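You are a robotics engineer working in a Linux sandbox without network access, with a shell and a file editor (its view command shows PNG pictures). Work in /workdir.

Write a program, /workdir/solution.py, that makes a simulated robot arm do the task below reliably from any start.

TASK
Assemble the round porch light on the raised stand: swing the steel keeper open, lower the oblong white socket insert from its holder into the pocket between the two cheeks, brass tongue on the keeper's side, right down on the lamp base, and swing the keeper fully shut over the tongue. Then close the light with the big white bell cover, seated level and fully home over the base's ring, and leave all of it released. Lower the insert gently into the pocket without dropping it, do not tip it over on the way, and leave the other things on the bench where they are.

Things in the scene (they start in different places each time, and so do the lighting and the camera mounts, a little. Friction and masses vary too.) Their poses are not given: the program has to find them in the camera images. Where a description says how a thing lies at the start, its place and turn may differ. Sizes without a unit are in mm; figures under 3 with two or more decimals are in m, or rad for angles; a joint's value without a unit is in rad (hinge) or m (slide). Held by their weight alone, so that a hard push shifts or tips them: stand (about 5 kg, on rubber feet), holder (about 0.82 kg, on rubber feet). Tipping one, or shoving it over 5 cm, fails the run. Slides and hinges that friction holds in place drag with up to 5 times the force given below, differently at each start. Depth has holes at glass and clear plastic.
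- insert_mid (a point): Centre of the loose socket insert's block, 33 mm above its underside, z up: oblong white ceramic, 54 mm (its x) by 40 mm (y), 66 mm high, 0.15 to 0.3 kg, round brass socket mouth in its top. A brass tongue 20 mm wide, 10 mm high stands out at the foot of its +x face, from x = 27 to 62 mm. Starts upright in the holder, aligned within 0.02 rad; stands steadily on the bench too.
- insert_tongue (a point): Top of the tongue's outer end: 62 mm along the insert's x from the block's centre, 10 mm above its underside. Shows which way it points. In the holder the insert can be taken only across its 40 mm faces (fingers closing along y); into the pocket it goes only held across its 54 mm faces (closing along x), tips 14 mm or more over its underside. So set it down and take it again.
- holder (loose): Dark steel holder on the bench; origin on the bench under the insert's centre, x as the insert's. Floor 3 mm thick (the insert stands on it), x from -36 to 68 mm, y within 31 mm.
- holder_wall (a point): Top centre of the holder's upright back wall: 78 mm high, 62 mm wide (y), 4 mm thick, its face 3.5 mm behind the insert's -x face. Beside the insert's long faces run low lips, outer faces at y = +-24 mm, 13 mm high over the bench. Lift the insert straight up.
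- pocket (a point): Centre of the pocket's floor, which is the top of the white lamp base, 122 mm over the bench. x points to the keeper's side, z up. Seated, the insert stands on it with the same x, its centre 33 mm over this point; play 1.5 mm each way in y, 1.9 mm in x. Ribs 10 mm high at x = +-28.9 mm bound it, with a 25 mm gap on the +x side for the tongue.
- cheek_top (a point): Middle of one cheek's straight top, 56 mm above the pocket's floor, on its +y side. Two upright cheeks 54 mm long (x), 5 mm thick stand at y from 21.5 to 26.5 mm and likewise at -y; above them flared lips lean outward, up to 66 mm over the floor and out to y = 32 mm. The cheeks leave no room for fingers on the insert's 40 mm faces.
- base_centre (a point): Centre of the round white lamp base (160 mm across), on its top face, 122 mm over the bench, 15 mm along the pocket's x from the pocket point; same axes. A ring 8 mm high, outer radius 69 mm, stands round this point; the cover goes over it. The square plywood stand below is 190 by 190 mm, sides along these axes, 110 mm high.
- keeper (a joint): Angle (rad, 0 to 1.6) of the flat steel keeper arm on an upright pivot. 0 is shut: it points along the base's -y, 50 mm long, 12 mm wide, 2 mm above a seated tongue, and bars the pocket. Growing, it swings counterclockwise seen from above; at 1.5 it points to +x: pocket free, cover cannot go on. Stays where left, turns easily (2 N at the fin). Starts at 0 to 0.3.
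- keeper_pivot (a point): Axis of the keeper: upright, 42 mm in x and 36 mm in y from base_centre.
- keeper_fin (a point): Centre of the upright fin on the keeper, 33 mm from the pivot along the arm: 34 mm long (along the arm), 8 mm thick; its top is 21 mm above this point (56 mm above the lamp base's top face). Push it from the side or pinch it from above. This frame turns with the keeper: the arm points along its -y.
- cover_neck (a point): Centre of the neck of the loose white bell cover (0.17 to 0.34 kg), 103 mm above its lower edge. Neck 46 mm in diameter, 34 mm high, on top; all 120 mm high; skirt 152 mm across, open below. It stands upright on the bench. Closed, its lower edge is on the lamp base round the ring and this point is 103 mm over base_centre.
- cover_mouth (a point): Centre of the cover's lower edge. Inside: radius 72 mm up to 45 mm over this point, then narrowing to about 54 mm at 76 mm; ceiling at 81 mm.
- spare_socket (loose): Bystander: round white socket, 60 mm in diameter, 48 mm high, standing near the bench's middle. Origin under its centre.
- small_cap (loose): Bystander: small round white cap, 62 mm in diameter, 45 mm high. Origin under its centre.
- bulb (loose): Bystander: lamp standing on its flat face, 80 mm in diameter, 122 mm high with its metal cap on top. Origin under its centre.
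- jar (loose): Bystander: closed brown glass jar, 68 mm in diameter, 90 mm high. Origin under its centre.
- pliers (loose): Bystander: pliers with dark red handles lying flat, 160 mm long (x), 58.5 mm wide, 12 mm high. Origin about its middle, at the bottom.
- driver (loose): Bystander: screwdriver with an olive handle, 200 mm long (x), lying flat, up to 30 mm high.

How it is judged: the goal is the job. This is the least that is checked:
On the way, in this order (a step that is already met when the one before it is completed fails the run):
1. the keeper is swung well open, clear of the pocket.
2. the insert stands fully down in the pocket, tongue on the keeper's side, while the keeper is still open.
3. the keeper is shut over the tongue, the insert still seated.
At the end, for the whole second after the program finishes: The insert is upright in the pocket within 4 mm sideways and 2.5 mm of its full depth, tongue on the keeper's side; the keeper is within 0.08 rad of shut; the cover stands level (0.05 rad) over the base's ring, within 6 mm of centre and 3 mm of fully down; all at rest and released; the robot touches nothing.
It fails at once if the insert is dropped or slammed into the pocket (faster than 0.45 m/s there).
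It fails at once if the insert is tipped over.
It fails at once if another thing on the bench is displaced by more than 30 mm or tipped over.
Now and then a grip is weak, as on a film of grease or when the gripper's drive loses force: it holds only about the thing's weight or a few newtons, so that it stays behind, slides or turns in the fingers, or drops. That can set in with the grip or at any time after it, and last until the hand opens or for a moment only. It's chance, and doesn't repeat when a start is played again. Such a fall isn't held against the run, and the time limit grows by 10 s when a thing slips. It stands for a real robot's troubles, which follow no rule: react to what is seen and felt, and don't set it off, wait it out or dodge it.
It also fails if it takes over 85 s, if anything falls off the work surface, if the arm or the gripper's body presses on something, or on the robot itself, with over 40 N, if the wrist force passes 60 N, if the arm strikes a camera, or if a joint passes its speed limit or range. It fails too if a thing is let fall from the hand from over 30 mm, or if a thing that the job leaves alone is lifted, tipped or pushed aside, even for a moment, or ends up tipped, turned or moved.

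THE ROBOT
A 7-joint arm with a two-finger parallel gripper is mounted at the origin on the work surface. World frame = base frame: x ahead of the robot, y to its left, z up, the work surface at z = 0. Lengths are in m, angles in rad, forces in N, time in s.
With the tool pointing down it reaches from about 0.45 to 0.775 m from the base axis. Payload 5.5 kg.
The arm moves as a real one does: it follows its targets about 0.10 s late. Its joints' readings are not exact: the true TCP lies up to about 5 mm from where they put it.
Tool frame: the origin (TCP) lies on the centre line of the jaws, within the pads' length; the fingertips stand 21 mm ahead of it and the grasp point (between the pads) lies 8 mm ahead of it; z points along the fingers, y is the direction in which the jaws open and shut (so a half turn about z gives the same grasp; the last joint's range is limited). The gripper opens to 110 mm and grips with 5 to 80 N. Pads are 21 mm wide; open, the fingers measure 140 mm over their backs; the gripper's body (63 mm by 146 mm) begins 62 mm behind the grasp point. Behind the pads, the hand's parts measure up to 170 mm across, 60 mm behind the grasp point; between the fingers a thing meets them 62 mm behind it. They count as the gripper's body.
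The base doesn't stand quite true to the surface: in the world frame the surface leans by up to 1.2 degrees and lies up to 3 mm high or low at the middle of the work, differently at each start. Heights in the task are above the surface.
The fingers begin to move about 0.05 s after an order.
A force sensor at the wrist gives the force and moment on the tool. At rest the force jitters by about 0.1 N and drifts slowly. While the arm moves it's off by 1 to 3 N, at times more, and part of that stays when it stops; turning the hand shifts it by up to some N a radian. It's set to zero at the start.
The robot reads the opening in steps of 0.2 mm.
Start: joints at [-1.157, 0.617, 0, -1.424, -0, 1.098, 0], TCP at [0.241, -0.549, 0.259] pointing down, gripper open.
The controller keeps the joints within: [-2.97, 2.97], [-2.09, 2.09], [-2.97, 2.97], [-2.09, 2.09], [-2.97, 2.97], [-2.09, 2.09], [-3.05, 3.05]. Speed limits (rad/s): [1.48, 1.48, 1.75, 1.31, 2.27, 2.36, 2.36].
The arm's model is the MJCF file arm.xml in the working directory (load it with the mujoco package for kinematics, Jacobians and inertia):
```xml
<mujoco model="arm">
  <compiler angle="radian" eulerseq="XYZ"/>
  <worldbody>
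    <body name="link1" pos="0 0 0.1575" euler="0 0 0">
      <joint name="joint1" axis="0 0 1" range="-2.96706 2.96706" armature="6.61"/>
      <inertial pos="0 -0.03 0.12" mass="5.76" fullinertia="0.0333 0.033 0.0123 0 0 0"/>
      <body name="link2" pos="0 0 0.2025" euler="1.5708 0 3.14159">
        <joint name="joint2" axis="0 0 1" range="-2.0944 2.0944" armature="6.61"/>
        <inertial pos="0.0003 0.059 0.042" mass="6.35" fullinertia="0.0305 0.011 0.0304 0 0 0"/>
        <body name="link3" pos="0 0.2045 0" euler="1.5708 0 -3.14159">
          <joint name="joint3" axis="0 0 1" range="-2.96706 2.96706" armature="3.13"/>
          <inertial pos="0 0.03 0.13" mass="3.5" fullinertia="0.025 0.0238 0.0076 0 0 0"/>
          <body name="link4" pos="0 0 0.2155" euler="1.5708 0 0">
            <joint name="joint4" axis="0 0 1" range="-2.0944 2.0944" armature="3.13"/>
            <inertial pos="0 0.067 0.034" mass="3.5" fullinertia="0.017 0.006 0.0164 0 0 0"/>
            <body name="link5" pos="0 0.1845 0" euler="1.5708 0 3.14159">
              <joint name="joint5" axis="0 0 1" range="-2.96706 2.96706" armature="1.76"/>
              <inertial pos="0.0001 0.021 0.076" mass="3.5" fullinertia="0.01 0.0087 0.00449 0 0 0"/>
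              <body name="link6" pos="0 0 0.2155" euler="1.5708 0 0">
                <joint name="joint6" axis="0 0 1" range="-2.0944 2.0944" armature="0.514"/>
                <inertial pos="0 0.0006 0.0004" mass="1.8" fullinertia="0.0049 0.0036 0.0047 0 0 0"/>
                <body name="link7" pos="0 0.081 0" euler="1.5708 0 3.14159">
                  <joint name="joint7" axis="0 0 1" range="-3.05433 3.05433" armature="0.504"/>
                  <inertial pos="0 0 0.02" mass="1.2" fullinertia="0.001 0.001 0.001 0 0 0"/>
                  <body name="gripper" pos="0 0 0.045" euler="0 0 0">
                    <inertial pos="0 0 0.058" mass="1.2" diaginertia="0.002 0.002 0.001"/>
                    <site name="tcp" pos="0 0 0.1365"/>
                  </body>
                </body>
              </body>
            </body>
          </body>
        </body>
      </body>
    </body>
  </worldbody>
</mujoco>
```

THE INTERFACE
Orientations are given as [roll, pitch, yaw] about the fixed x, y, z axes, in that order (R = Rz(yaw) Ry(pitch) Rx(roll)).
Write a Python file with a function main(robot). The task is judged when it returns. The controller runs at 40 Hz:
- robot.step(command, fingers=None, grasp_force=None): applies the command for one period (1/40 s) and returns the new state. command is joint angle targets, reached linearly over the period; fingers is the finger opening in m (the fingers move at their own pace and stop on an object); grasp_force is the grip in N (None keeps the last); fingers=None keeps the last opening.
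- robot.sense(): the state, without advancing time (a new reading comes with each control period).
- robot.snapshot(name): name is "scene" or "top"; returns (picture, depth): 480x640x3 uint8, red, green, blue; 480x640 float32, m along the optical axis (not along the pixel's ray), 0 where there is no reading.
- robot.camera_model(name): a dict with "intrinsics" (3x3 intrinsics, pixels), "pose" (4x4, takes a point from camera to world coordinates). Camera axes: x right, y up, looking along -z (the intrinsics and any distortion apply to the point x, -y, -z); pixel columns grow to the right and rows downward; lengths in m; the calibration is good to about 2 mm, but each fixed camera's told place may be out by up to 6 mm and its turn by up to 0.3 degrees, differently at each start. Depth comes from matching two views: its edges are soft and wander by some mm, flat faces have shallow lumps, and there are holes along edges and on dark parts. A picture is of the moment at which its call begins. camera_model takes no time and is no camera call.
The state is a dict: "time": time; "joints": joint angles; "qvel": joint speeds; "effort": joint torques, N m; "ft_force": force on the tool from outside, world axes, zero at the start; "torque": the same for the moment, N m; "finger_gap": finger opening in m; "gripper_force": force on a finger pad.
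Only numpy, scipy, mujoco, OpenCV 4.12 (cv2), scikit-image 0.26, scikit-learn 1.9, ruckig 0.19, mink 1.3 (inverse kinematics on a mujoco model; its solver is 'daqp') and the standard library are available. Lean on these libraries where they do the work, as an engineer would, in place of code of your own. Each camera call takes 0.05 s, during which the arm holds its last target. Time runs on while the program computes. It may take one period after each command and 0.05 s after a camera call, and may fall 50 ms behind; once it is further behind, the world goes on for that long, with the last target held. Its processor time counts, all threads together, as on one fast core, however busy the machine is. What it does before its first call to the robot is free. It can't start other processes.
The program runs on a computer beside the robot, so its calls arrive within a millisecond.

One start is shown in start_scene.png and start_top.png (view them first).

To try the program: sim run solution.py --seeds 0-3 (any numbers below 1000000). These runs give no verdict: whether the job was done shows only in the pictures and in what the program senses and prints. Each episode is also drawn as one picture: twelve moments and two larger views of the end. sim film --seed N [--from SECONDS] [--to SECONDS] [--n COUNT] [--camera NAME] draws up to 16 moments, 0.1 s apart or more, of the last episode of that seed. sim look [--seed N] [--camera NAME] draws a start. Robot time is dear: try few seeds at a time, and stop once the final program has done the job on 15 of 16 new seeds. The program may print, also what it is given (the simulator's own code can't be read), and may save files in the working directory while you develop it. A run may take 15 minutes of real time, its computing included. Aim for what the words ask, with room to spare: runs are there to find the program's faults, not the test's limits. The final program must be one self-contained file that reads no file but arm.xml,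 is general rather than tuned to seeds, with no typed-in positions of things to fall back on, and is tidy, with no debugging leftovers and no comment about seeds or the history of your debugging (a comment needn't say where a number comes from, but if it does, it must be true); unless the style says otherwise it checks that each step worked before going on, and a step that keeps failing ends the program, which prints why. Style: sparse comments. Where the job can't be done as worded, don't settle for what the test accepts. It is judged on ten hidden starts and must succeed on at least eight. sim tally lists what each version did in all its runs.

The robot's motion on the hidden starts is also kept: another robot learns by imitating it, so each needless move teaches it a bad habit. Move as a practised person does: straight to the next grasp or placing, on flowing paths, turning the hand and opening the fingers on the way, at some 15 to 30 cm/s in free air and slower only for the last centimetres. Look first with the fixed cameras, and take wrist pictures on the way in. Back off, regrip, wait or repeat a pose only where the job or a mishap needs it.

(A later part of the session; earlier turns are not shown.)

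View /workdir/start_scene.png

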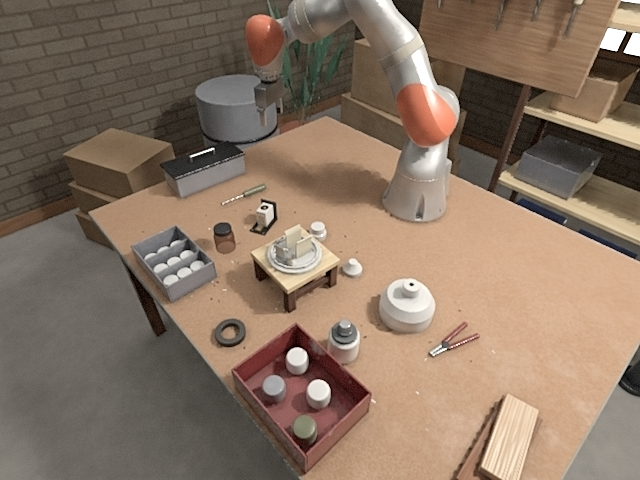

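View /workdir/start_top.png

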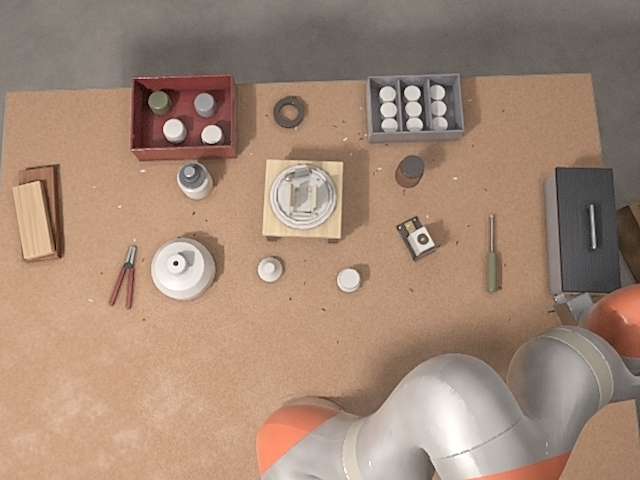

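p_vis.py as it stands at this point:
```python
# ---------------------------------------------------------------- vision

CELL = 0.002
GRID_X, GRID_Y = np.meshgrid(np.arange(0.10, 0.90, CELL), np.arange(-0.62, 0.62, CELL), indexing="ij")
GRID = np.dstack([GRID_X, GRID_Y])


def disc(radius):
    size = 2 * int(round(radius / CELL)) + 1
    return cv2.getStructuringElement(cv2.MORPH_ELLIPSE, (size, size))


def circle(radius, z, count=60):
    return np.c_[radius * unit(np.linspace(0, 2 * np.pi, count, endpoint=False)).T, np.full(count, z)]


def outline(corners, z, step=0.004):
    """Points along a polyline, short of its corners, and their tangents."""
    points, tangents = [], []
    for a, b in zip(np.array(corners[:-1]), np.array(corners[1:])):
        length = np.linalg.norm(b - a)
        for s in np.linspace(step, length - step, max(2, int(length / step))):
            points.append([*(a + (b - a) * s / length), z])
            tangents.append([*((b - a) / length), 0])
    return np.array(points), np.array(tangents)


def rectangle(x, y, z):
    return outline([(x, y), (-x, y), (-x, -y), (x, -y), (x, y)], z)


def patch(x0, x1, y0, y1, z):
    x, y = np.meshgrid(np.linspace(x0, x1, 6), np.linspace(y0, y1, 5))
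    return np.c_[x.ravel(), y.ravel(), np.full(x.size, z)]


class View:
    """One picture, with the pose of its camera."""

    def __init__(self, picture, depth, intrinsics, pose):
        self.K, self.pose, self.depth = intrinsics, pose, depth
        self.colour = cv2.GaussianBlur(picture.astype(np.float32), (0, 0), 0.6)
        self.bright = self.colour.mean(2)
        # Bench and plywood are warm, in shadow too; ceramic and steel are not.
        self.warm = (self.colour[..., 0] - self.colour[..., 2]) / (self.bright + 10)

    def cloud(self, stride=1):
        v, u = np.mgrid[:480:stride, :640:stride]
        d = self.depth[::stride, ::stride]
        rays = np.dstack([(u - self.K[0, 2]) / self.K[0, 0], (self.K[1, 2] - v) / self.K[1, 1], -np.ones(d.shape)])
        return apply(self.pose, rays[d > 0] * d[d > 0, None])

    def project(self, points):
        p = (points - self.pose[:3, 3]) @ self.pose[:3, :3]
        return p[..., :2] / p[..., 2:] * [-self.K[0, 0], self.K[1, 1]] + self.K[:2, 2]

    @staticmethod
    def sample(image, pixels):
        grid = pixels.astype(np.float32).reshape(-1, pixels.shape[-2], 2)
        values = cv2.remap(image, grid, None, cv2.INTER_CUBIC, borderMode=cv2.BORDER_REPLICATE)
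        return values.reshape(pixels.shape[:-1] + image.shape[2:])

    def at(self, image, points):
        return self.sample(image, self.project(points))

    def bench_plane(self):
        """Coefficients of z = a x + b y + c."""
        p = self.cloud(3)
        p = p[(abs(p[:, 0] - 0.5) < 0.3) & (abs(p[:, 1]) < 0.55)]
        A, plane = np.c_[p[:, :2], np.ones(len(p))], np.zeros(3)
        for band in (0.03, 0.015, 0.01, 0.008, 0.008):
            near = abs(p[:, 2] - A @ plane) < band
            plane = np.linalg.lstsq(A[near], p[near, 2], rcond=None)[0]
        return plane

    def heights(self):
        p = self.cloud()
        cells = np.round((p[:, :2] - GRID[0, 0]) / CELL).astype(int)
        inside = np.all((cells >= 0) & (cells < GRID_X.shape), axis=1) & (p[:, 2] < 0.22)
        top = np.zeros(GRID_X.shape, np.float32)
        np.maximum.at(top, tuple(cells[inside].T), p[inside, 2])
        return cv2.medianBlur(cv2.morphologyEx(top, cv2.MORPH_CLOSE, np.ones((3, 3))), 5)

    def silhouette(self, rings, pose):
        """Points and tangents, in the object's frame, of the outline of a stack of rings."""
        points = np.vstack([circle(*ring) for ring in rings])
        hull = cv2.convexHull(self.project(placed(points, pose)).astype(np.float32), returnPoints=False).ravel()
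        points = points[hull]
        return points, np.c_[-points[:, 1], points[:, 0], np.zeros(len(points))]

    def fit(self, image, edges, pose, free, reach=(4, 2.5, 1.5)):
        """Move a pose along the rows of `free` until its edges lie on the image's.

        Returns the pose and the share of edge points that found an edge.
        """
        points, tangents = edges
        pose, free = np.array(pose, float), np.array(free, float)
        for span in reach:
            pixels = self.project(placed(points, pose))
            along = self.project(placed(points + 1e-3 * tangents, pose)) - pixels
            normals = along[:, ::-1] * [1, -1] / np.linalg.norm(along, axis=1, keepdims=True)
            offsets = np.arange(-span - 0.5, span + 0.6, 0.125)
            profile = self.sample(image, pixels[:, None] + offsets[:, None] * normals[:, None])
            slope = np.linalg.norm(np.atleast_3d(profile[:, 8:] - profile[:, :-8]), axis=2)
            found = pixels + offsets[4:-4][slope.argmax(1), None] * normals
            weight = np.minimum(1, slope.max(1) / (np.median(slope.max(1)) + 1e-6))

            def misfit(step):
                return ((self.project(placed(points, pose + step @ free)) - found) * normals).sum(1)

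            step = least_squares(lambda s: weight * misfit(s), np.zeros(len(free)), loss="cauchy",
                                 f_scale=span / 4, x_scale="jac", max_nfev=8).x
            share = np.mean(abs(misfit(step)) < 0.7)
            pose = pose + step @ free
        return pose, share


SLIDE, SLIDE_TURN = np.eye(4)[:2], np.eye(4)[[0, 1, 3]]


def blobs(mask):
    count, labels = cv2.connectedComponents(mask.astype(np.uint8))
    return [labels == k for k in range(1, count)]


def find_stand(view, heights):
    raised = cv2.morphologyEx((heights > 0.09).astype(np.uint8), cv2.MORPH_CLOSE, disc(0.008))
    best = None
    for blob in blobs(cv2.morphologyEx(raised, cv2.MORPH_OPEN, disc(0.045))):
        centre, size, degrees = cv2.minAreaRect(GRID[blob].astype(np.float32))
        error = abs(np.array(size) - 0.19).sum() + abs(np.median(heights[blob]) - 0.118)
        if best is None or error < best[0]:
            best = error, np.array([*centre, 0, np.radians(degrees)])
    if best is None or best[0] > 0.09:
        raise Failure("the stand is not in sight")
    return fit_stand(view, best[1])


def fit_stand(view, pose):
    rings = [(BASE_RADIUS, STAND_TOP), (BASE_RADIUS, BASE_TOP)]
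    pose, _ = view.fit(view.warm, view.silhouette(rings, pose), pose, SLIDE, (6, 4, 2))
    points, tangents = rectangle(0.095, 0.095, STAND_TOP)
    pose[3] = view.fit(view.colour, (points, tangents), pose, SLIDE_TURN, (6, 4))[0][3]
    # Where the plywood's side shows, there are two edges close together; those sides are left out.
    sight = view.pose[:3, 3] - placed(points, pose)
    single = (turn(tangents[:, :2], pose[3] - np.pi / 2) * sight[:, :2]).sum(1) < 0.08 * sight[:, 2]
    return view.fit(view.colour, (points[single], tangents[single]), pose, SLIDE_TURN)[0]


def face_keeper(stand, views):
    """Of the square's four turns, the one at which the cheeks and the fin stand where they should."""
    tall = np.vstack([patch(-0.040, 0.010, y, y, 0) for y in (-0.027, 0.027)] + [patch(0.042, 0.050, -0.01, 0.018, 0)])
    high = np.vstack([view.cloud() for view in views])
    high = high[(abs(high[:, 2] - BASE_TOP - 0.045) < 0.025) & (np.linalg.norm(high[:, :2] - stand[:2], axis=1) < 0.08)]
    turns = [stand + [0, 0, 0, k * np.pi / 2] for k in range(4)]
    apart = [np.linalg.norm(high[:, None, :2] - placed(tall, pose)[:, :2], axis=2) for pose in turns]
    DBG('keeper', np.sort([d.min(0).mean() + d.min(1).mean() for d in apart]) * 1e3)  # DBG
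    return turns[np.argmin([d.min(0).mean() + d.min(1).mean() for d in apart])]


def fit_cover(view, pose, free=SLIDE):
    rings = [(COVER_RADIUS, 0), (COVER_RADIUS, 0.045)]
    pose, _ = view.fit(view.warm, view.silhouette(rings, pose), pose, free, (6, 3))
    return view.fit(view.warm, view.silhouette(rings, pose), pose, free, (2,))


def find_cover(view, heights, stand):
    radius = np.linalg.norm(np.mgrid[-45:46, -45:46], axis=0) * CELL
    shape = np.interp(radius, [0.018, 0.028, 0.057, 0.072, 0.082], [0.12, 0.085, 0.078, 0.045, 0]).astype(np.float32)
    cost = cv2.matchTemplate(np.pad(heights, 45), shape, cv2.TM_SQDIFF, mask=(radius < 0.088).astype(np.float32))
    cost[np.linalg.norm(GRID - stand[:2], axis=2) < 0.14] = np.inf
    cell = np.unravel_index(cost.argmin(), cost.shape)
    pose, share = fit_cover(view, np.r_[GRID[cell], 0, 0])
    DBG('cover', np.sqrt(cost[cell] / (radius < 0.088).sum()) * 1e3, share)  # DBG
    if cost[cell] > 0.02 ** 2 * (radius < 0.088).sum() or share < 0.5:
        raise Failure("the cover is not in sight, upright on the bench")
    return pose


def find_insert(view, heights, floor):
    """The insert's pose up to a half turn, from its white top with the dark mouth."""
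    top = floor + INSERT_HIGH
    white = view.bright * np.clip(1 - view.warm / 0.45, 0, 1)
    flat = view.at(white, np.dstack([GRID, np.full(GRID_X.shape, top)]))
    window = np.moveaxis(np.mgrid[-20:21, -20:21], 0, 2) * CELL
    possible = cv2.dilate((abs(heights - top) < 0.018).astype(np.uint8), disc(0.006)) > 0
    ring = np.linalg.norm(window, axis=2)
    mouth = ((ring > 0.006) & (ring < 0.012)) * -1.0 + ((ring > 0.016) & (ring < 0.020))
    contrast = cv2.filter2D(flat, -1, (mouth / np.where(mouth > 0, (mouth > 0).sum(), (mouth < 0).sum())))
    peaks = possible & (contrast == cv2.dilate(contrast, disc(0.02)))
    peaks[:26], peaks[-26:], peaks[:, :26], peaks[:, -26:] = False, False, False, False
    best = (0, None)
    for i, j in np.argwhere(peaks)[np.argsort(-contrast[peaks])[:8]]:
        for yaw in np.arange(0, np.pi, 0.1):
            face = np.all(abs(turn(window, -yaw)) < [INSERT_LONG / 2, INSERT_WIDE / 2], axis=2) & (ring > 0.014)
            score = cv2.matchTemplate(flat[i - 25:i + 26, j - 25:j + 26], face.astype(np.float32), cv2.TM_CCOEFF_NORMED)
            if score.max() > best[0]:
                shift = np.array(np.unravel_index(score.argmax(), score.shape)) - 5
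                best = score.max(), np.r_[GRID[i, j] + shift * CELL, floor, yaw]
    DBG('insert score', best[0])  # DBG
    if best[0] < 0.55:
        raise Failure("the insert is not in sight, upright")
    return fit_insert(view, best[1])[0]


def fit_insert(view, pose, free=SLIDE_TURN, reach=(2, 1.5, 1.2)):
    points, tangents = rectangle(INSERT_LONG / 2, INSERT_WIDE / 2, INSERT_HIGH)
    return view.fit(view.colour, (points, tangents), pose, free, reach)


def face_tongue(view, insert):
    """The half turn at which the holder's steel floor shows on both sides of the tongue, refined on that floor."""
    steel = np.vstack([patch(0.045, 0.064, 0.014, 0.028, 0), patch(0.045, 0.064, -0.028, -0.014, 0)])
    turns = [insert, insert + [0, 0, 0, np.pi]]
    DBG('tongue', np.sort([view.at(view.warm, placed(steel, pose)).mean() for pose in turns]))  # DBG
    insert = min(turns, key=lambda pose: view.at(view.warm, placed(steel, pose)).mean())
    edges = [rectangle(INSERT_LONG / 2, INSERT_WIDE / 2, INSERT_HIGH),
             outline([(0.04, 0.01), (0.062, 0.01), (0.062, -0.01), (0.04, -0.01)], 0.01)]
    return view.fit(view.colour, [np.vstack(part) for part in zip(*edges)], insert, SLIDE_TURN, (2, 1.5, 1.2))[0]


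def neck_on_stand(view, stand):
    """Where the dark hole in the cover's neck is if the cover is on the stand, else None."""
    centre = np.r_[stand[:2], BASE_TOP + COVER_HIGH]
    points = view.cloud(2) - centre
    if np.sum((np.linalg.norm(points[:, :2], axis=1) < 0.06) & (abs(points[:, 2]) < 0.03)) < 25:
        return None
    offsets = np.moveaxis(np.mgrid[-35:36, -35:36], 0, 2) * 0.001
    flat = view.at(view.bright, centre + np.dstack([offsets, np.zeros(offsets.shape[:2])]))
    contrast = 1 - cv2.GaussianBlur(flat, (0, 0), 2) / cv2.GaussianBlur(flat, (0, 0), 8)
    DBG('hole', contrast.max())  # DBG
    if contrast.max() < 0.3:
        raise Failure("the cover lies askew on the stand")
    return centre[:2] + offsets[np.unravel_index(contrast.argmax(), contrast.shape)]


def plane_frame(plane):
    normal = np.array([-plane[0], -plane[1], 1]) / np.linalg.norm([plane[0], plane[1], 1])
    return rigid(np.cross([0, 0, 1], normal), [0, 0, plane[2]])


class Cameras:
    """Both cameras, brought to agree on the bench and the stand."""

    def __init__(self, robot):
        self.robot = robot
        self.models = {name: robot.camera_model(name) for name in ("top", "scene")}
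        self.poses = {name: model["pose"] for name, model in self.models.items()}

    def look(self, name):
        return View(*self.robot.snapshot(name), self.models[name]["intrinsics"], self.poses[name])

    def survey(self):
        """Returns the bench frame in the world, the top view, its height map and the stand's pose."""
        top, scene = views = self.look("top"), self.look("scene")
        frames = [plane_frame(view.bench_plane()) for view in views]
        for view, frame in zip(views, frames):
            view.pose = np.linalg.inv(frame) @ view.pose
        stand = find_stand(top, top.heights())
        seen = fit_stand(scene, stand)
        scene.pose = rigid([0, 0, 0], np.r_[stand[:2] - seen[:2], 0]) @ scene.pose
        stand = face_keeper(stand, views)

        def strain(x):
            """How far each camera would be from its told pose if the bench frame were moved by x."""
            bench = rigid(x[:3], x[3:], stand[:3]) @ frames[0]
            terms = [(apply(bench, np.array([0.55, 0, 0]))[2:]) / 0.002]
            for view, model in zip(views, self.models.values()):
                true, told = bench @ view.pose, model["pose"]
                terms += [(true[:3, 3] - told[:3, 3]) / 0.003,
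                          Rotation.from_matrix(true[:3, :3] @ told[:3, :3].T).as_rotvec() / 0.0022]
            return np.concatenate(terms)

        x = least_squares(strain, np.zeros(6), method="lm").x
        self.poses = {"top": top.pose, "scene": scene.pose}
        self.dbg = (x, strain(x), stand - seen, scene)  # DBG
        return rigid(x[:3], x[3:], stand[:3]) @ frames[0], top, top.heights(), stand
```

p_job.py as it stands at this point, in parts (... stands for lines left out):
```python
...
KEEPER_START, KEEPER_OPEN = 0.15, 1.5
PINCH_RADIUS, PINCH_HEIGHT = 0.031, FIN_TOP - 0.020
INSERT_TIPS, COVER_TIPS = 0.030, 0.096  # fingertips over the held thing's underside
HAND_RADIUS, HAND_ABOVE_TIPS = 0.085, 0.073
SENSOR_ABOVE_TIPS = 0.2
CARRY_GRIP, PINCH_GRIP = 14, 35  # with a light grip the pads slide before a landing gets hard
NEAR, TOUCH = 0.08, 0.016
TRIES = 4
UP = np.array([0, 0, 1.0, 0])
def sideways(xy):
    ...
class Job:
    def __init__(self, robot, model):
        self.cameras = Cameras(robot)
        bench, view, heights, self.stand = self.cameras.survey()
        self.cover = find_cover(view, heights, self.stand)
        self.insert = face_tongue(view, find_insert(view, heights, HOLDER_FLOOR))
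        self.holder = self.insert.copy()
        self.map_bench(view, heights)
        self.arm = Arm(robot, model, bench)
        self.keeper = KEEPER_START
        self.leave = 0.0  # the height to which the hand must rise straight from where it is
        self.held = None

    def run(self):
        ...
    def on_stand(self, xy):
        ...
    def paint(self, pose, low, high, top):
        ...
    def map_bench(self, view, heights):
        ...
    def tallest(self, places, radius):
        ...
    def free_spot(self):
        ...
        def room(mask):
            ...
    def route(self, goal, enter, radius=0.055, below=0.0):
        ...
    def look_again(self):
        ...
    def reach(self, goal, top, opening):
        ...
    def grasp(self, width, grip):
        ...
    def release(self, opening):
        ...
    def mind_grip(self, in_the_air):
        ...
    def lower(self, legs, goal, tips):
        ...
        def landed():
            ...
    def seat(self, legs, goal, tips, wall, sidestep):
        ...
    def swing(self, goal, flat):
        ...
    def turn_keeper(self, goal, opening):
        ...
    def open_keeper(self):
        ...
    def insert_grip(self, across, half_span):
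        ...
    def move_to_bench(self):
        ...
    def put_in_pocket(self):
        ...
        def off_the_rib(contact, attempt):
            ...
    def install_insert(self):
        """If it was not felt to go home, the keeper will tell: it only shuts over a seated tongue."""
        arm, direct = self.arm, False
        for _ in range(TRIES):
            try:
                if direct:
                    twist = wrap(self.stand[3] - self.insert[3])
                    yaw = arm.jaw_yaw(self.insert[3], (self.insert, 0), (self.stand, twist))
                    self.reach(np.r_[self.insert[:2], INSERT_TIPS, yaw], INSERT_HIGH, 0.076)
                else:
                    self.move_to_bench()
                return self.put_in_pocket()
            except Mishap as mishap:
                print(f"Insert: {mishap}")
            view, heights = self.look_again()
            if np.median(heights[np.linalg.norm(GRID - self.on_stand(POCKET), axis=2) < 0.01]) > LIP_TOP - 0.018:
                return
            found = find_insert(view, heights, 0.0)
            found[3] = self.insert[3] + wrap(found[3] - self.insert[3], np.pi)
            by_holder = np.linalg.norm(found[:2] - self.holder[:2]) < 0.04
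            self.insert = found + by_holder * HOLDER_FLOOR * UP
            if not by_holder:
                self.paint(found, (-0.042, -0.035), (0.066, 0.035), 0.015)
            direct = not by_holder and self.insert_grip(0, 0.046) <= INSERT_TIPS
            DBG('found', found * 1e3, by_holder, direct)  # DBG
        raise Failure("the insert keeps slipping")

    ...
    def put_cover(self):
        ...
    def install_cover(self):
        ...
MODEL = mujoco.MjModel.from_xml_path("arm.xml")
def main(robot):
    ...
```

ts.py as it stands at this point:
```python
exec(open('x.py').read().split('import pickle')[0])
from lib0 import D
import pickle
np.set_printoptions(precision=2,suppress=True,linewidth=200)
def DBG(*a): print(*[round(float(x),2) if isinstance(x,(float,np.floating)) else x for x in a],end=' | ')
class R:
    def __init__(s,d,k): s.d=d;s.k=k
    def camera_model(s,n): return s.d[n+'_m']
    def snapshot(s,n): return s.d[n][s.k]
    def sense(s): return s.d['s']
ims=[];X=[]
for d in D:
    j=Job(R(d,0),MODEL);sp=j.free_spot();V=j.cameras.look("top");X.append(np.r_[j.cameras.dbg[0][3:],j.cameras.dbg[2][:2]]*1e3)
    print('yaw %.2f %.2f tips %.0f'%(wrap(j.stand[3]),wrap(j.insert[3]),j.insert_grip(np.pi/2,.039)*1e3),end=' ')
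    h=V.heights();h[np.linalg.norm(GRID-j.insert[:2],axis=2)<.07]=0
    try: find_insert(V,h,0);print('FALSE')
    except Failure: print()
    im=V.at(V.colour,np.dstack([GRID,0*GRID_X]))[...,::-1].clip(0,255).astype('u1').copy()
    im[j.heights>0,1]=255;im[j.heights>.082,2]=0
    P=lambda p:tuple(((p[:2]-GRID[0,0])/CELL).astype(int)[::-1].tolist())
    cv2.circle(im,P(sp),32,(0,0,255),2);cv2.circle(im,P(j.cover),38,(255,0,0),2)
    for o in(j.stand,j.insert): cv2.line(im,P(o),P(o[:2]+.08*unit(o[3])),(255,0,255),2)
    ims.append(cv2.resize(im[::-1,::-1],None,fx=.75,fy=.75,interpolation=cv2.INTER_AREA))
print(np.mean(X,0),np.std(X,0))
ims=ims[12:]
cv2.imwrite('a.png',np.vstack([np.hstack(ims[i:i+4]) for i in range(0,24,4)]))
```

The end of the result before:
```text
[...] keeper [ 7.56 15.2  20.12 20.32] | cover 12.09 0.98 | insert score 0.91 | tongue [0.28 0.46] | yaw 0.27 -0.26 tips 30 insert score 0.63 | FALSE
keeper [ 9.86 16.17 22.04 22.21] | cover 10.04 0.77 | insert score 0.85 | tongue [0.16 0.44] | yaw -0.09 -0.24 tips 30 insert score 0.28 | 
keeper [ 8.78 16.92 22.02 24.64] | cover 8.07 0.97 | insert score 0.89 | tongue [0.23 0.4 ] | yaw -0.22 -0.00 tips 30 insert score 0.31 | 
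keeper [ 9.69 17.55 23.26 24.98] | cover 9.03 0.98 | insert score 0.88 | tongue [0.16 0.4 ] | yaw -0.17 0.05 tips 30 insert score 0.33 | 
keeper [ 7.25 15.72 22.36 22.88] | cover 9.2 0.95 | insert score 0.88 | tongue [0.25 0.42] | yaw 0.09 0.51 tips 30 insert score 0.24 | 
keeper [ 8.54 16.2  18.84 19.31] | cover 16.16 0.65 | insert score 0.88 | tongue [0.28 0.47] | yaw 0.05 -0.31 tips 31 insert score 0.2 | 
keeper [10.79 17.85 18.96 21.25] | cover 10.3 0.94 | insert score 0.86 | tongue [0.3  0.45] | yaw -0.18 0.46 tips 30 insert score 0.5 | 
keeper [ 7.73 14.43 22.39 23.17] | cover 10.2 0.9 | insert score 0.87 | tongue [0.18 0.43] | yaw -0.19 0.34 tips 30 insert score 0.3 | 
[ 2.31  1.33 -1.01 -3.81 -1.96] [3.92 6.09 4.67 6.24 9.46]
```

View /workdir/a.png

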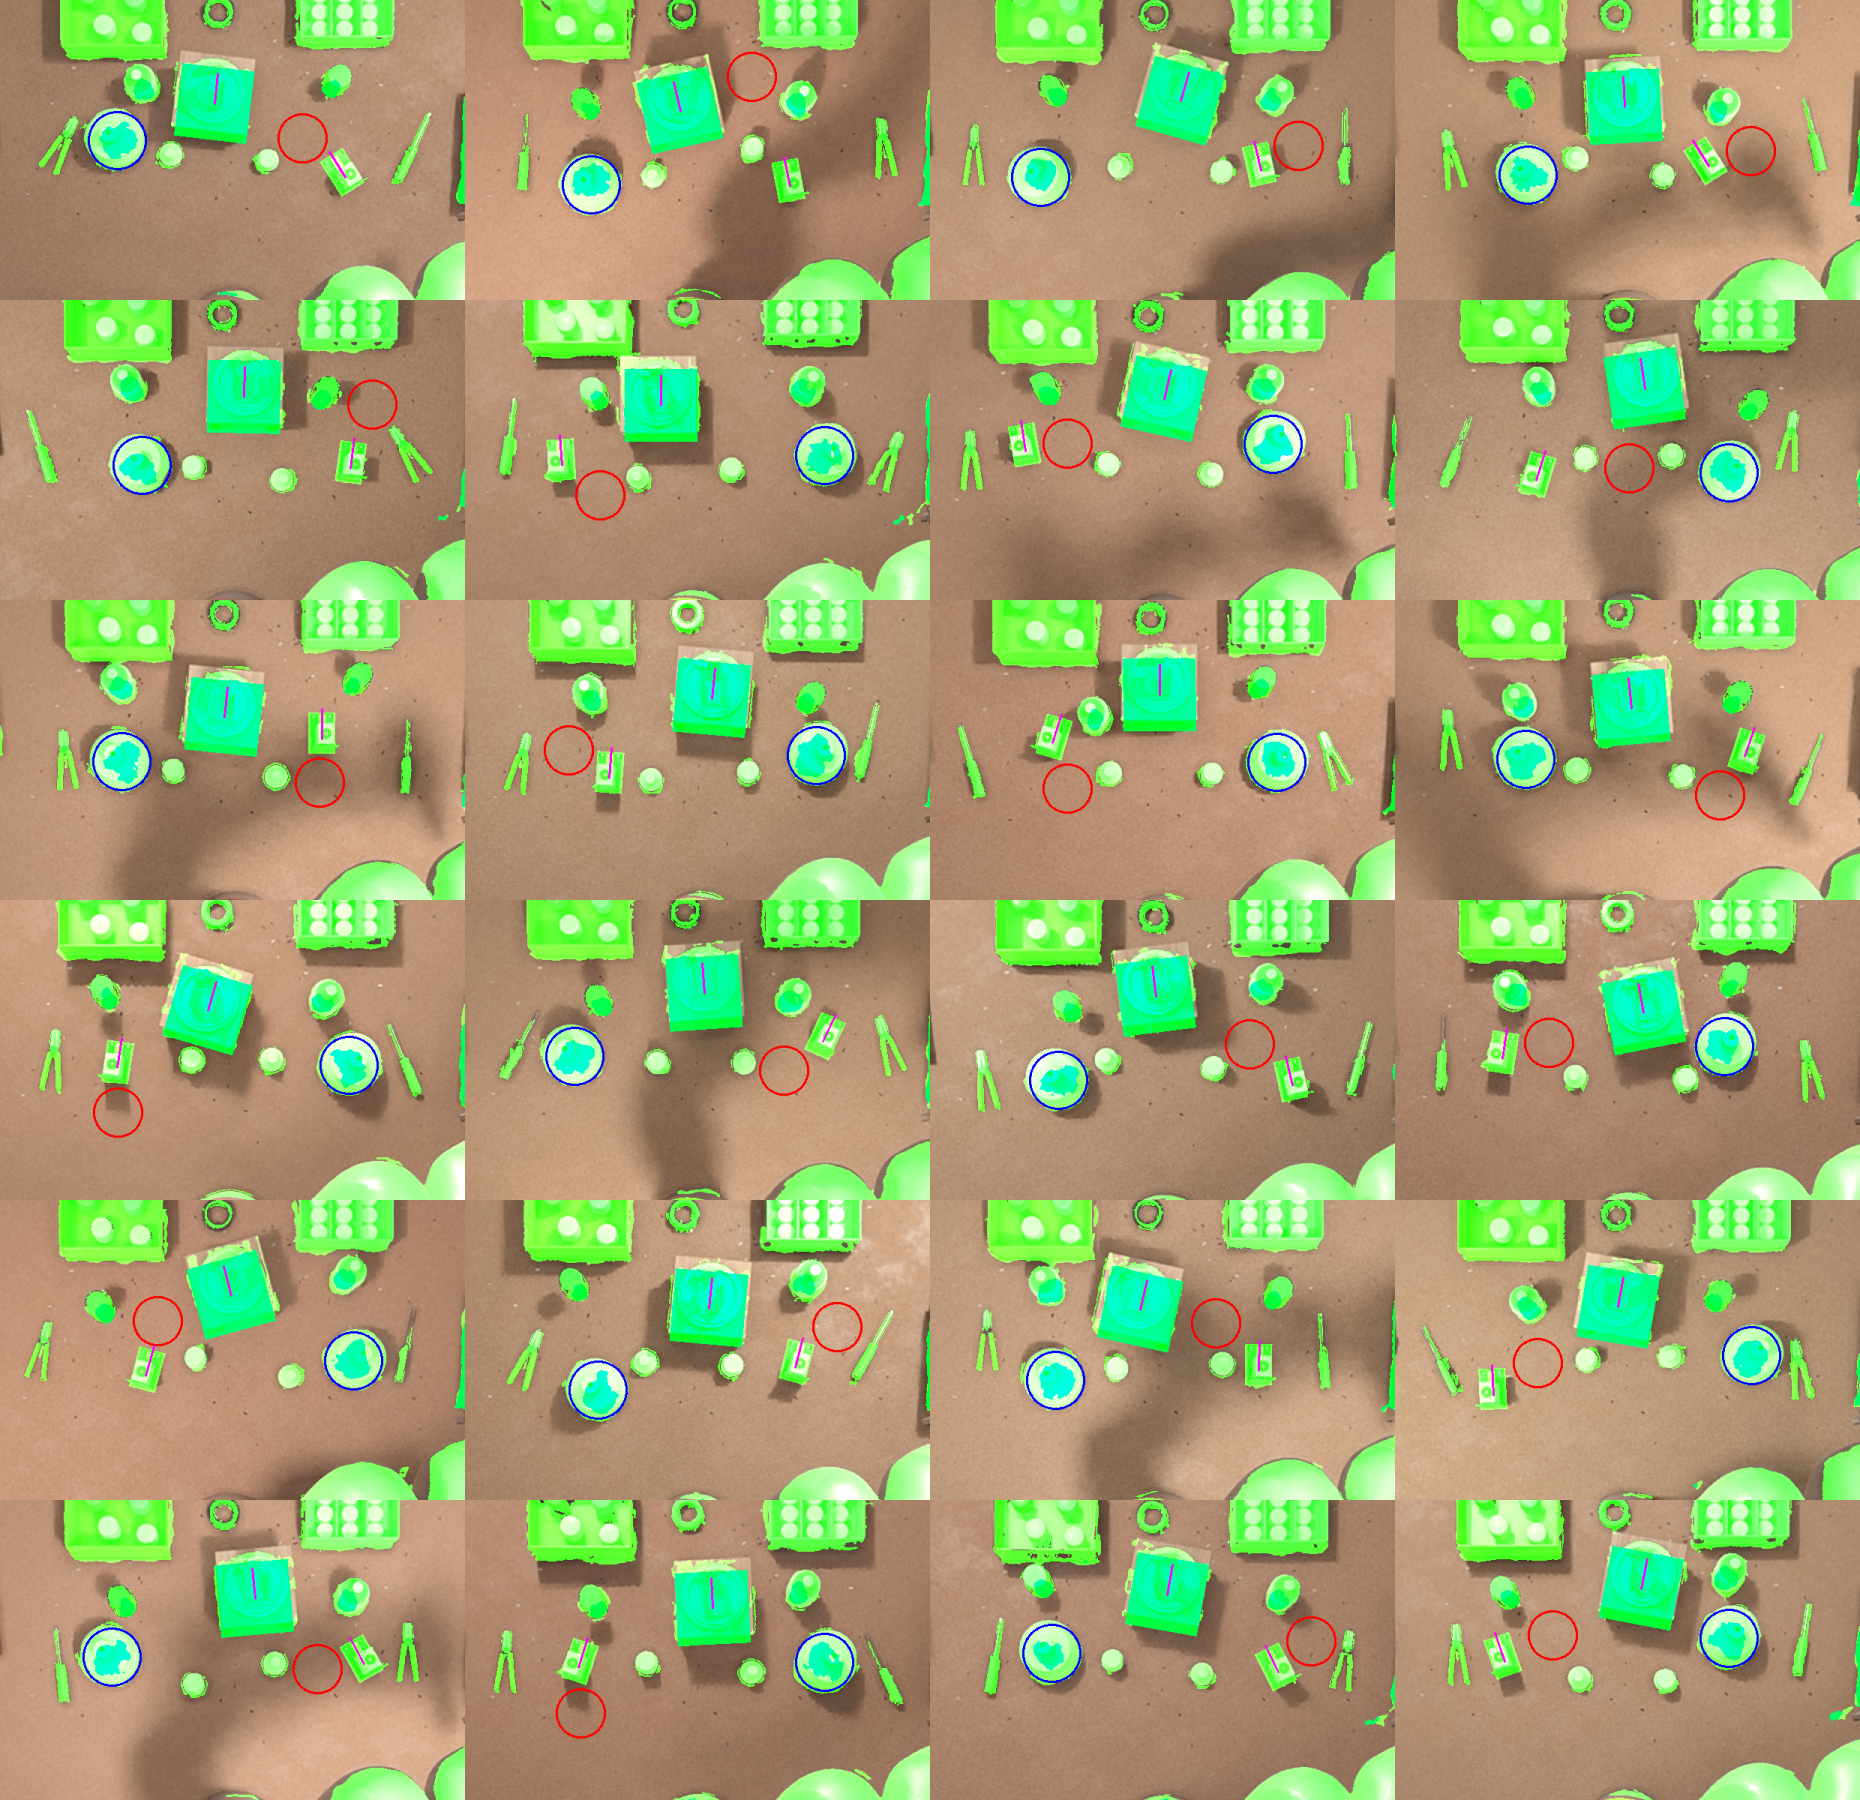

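```bash
cd /workdir; python - <<'E'
s=open('p_vis.py').read()
a=s.index('def fit_cover');b=s.index('def find_insert')
s=s[:a]+'''def neck_hole(view, centre, search):
    """The dark hole in the cover's neck, near a point at its height, and its contrast."""
    offsets = np.moveaxis(np.mgrid[-80:81, -80:81], 0, 2) * 0.0005
    flat = view.at(view.bright, centre + np.dstack([offsets, np.zeros(offsets.shape[:2])]))
    contrast = 1 - cv2.GaussianBlur(flat, (0, 0), 4) / cv2.GaussianBlur(flat, (0, 0), 16)
    contrast[np.linalg.norm(offsets, axis=2) > search] = 0
    return centre[:2] + offsets[np.unravel_index(contrast.argmax(), contrast.shape)], contrast.max()


def find_cover(view, heights, stand):
    radius = np.linalg.norm(np.mgrid[-45:46, -45:46], axis=0) * CELL
    shape = np.interp(radius, [0.018, 0.028, 0.057, 0.072, 0.082], [0.12, 0.085, 0.078, 0.045, 0]).astype(np.float32)
    cost = cv2.matchTemplate(np.pad(heights, 45), shape, cv2.TM_SQDIFF, mask=(radius < 0.088).astype(np.float32))
    cost[np.linalg.norm(GRID - stand[:2], axis=2) < 0.14] = np.inf
    pose = np.r_[GRID[np.unravel_index(cost.argmin(), cost.shape)], 0, 0]
    for reach in ((6, 3), (2,)):
        pose = view.fit(view.warm, view.silhouette([(COVER_RADIUS, 0), (COVER_RADIUS, 0.045)], pose), pose, reach)
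    hole, contrast = neck_hole(view, np.r_[pose[:2], COVER_HIGH], 0.008)
    DBG('cover', np.sqrt(cost.min() / (radius < 0.088).sum()) * 1e3, contrast, (hole - pose[:2]) * 1e3)  # DBG
    if cost.min() > 0.025 ** 2 * (radius < 0.088).sum() or contrast < 0.2:
        raise Failure("the cover is not in sight, upright on the bench")
    return np.r_[(pose[:2] + hole) / 2, 0, 0]


def neck_on_stand(view, stand):
    """Where the cover's neck is if the cover is on the stand, else None."""
    centre = np.r_[stand[:2], BASE_TOP + COVER_HIGH]
    points = view.cloud(2) - centre
    if np.sum((np.linalg.norm(points[:, :2], axis=1) < 0.06) & (abs(points[:, 2]) < 0.03)) < 25:
        return None
    hole, contrast = neck_hole(view, centre, 0.03)
    if contrast < 0.3:
        raise Failure("the cover lies askew on the stand")
    return hole


'''+s[b:]
a=s.rindex('def neck_on_stand');b=s.index('def plane_frame');s=s[:a]+s[b:]
a=s.index("    if best[0] < 0.55:");b=s.index('def plane_frame')
s=s[:a]+'''    if best[0] < least:
        raise Failure("the insert is not in sight, upright")
    return view.fit(view.colour, INSERT_TOP, best[1], (2, 1.5, 1.2), turning=True)


def face_tongue(view, insert):
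    """The half turn at which the holder's steel floor shows on both sides of the tongue, refined on the tongue."""
    steel = np.vstack([patch(0.045, 0.064, 0.014, 0.028, 0), patch(0.045, 0.064, -0.028, -0.014, 0)])
    turns = [insert, insert + [0, 0, 0, np.pi]]
    redness = [np.mean(view.at(view.colour, placed(steel, pose)) @ [1, 0, -1]) for pose in turns]
    DBG('tongue', np.sort(redness))  # DBG
    tongue = outline([(0.04, 0.01), (0.062, 0.01), (0.062, -0.01), (0.04, -0.01)], 0.01)
    edges = [np.vstack(part) for part in zip(INSERT_TOP, tongue)]
    return view.fit(view.colour, edges, turns[np.argmin(redness)], (2, 1.5, 1.2), turning=True)


'''+s[b:]
s=s.replace("def find_insert(view, heights, floor):","def find_insert(view, heights, floor, least):")
s=s.replace('''    def fit(self, image, edges, pose, free, reach=(4, 2.5, 1.5)):
        """Move a pose along the rows of `free` until its edges lie on the image's.

        Returns the pose and the share of edge points that found an edge.
        """''','''    def fit(self, image, edges, pose, reach, turning=False):
        """Moves a pose until its edges lie on the image's, searching so many pixels in each round."""''')
s=s.replace("pose, free = np.array(pose, float), np.array(free, float)","free = np.eye(4)[[0, 1, 3] if turning else [0, 1]]")
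s=s.replace("            share = np.mean(abs(misfit(step)) < 0.7)\n","").replace("return pose, share","return pose")
s=s.replace("SLIDE, SLIDE_TURN = np.eye(4)[:2], np.eye(4)[[0, 1, 3]]\n\n\n","")
s=s.replace("class View:","INSERT_TOP = rectangle(INSERT_LONG / 2, INSERT_WIDE / 2, INSERT_HIGH)\n\n\nclass View:")
s=s.replace("pose, _ = view.fit(view.warm, view.silhouette(rings, pose), pose, SLIDE, (6, 4, 2))","pose = view.fit(view.warm, view.silhouette(rings, pose), pose, (7, 4, 2))")
s=s.replace("pose, SLIDE_TURN, (6, 4))[0][3]","pose, (6, 4), turning=True)[3]").replace("pose, SLIDE_TURN)[0]","pose, (4, 2.5, 1.5), turning=True)")
s=s.replace("Both cameras, brought","Both cameras, brought")
open('p_vis.py','w').write(s)
s=open('p_job.py').read()
s=s.replace("heights, HOLDER_FLOOR))","heights, HOLDER_FLOOR, least=0.5))").replace("find_insert(view, heights, 0.0)","find_insert(view, heights, 0.0, least=0.68)")
open('p_job.py','w').write(s)
s=open('ts.py').read()
s=s.replace("    try: find_insert(V,h,0);print('FALSE')\n    except Failure: print()","    sc=j.cameras.dbg[3];print('d',X[-1][3:],'chi %.0f'%(j.cameras.dbg[1]**2).sum(),'di',(sc.fit(sc.colour,INSERT_TOP,j.insert,(3,2,1.5))-j.insert)[:2]*1e3)")
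open('ts.py','w').write(s)
E
sh mk.sh; OMP_NUM_THREADS=1 python ts.py | cut -d'|' -f2,4-
```

```text
 cover 11.22 0.65 [-1.  1.] | tongue [13.55 55.69] | yaw -0.29 -0.11 tips 30 d [-3.32 -4.98] chi 10 di [-1.54 -1.95]
 cover 9.49 0.69 [-1.   0.5] | tongue [16.14 48.38] | yaw 0.05 0.28 tips 30 d [ -9.86 -11.33] chi 10 di [-2.3  -2.69]
 cover 10.96 0.58 [-0.5  1. ] | tongue [14.06 64.77] | yaw -0.25 0.36 tips 30 d [2.9  2.35] chi 4 di [-2.91 -0.51]
 cover 8.83 0.59 [-1.5 -1.5] | tongue [12.63 59.74] | yaw -0.25 -0.14 tips 30 d [ 3.85 -3.75] chi 3 di [-2.15  0.1 ]
 cover 10.56 0.69 [-0.5 -1.5] | tongue [13.47 67.17] | yaw 0.27 0.05 tips 30 d [-5.6 12.1] chi 17 di [-2.24 -1.19]
 cover 10.57 0.63 [-0.5 -1.5] | tongue [20.6  57.58] | yaw -0.07 0.34 tips 30 d [-2.96  2.21] chi 8 di [-1.4  -0.47]
 cover 9.82 0.73 [-0.5  1.5] | tongue [13.53 44.89] | yaw 0.17 -0.37 tips 30 d [-8.27  0.3 ] chi 19 di [-2.61  0.9 ]
 cover 10.39 0.62 [-1. -1.] | tongue [14.56 44.62] | yaw -0.16 0.22 tips 30 d [ 0.6  -6.96] chi 6 di [-5.1  -2.26]
 cover 8.83 0.74 [-0.5  0.5] | tongue [16.81 69.67] | yaw -0.13 -0.43 tips 33 d [-5.9   2.47] chi 9 di [-4.04  1.6 ]
 cover 9.58 0.71 [-1. -1.] | tongue [13.88 61.56] | yaw 0.16 -0.43 tips 30 d [ 5.35 -2.8 ] chi 2 di [-0.84  0.93]
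 cover 10.31 0.67 [0.5 0.5] | tongue [15.56 54.54] | yaw -0.28 0.25 tips 30 d [-6.98  8.09] chi 8 di [-3.67  0.28]
 cover 8.38 0.69 [-0.5  0.5] | tongue [27.45 68.41] | yaw -0.21 0.12 tips 30 d [-11.38  -3.79] chi 13 di [-3.4   1.67]
 cover 9.91 0.6 [-0.5 -0.5] | tongue [21.36 61.24] | yaw -0.12 0.56 tips 30 d [6.16 5.96] chi 28 di [-4.56 -2.71]
 cover 9.58 0.71 [-0.5 -1.5] | tongue [13.73 53.76] | yaw 0.22 0.19 tips 30 d [ 0.26 12.86] chi 7 di [-2.58  0.36]
 cover 10.26 0.58 [-0.5 -1.5] | tongue [25.31 62.28] | yaw -0.27 0.22 tips 30 d [ -5.09 -10.62] chi 5 di [-2.63  0.82]
 cover 8.94 0.8 [-0.5 -0.5] | tongue [17.02 59.14] | yaw 0.05 0.57 tips 30 d [-7.77 -3.24] chi 19 di [-1.73 -3.14]
 cover 9.42 0.52 [-1. -1.] | tongue [12.74 58.98] | yaw -0.02 -0.14 tips 30 d [-11.31 -17.06] chi 44 di [-1.1   5.81]
 cover 13.45 0.69 [-1.  1.] | tongue [16.55 48.  ] | yaw 0.00 0.07 tips 30 d [8.73 6.78] chi 21 di [-1.96 -4.15]
 cover 9.52 0.65 [-0.5  2. ] | tongue [14.88 62.03] | yaw -0.22 0.17 tips 30 d [-7.67  5.92] chi 13 di [-0.54  2.7 ]
 cover 7.69 0.68 [-0.5  0.5] | tongue [13.33 60.88] | yaw 0.14 -0.29 tips 30 d [-9.96 -8.08] chi 11 di [-2.74 -0.54]
 cover 10.73 0.72 [-0.5 -0.5] | tongue [15.06 51.96] | yaw -0.10 0.01 tips 30 d [ -3.73 -17.84] chi 17 di [-2.82  0.08]
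 cover 10.53 0.71 [-1.  1.] | tongue [14.38 47.79] | yaw -0.09 -0.07 tips 30 d [-0.36 -5.74] chi 9 di [-3.72  0.18]
 cover 10.73 0.43 [-1.5  1. ] | tongue [17.92 59.08] | yaw 0.00 -0.29 tips 30 d [-20.26  -5.73] chi 22 di [-4.37  0.28]
 cover 11.64 0.75 [0.  0.5] | tongue [15.5  49.69] | yaw 0.09 -0.32 tips 30 d [  2.21 -12.09] chi 18 di [1.56 3.33]
 cover 11.0 0.69 [-1.   0.5] | tongue [18.82 52.01] | yaw -0.28 -0.15 tips 30 d [-1.9  11.47] chi 11 di [-0.66 -0.78]
 cover 10.02 0.67 [ 0. -1.] | tongue [18.92 66.26] | yaw 0.07 -0.43 tips 30 d [ 1.84 -5.88] chi 19 di [-0.74 -0.68]
 cover 9.79 0.64 [-0.5 -1. ] | tongue [14.31 45.12] | yaw 0.13 0.21 tips 30 d [-10.45 -16.92] chi 16 di [-3.52 -1.85]
 cover 9.38 0.69 [-1.5  1. ] | tongue [29.23 44.85] | yaw 0.19 -0.15 tips 42 d [-10.41  -3.82] chi 11 di [-1.17 -4.3 ]
 cover 12.09 0.45 [-0.5  0.5] | tongue [25.77 74.24] | yaw 0.27 -0.26 tips 30 d [-4.2   7.82] chi 8 di [-2.07 -1.4 ]
 cover 10.04 0.66 [-1.  0.] | tongue [18.85 50.02] | yaw -0.09 -0.24 tips 30 d [0.27 2.26] chi 1 di [0.14 1.65]
 cover 8.07 0.74 [-0.5 -1.5] | tongue [12.35 56.23] | yaw -0.22 -0.00 tips 30 d [0.45 7.99] chi 6 di [-14.56   5.44]
 cover 9.03 0.69 [-0.5  0.5] | tongue [15.53 68.72] | yaw -0.17 0.05 tips 30 d [-1.34 15.04] chi 17 di [-1.6 10.2]
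 cover 9.2 0.7 [-0.5 -1. ] | tongue [14.96 60.16] | yaw 0.09 0.51 tips 30 d [-0.39 -8.38] chi 3 di [-2.72 -0.93]
 cover 16.16 0.67 [-2.   0.5] | tongue [23.24 51.36] | yaw 0.05 -0.31 tips 31 d [ -1.6  -18.62] chi 26 di [ 1.91 -7.89]
 cover 10.3 0.5 [-1. -2.] | tongue [25.14 48.3 ] | yaw -0.18 0.46 tips 30 d [-16.93 -14.98] chi 19 di [-2.93 -0.06]
 cover 10.2 0.75 [-1.5  1. ] | tongue [17.8 45.4] | yaw -0.19 0.34 tips 30 d [ 1.59 -1.15] chi 11 di [-1.61  1.13]
[ 2.27  1.49 -1.01 -3.71 -2.23] [3.96 5.96 4.67 6.32 9.2 ]
```

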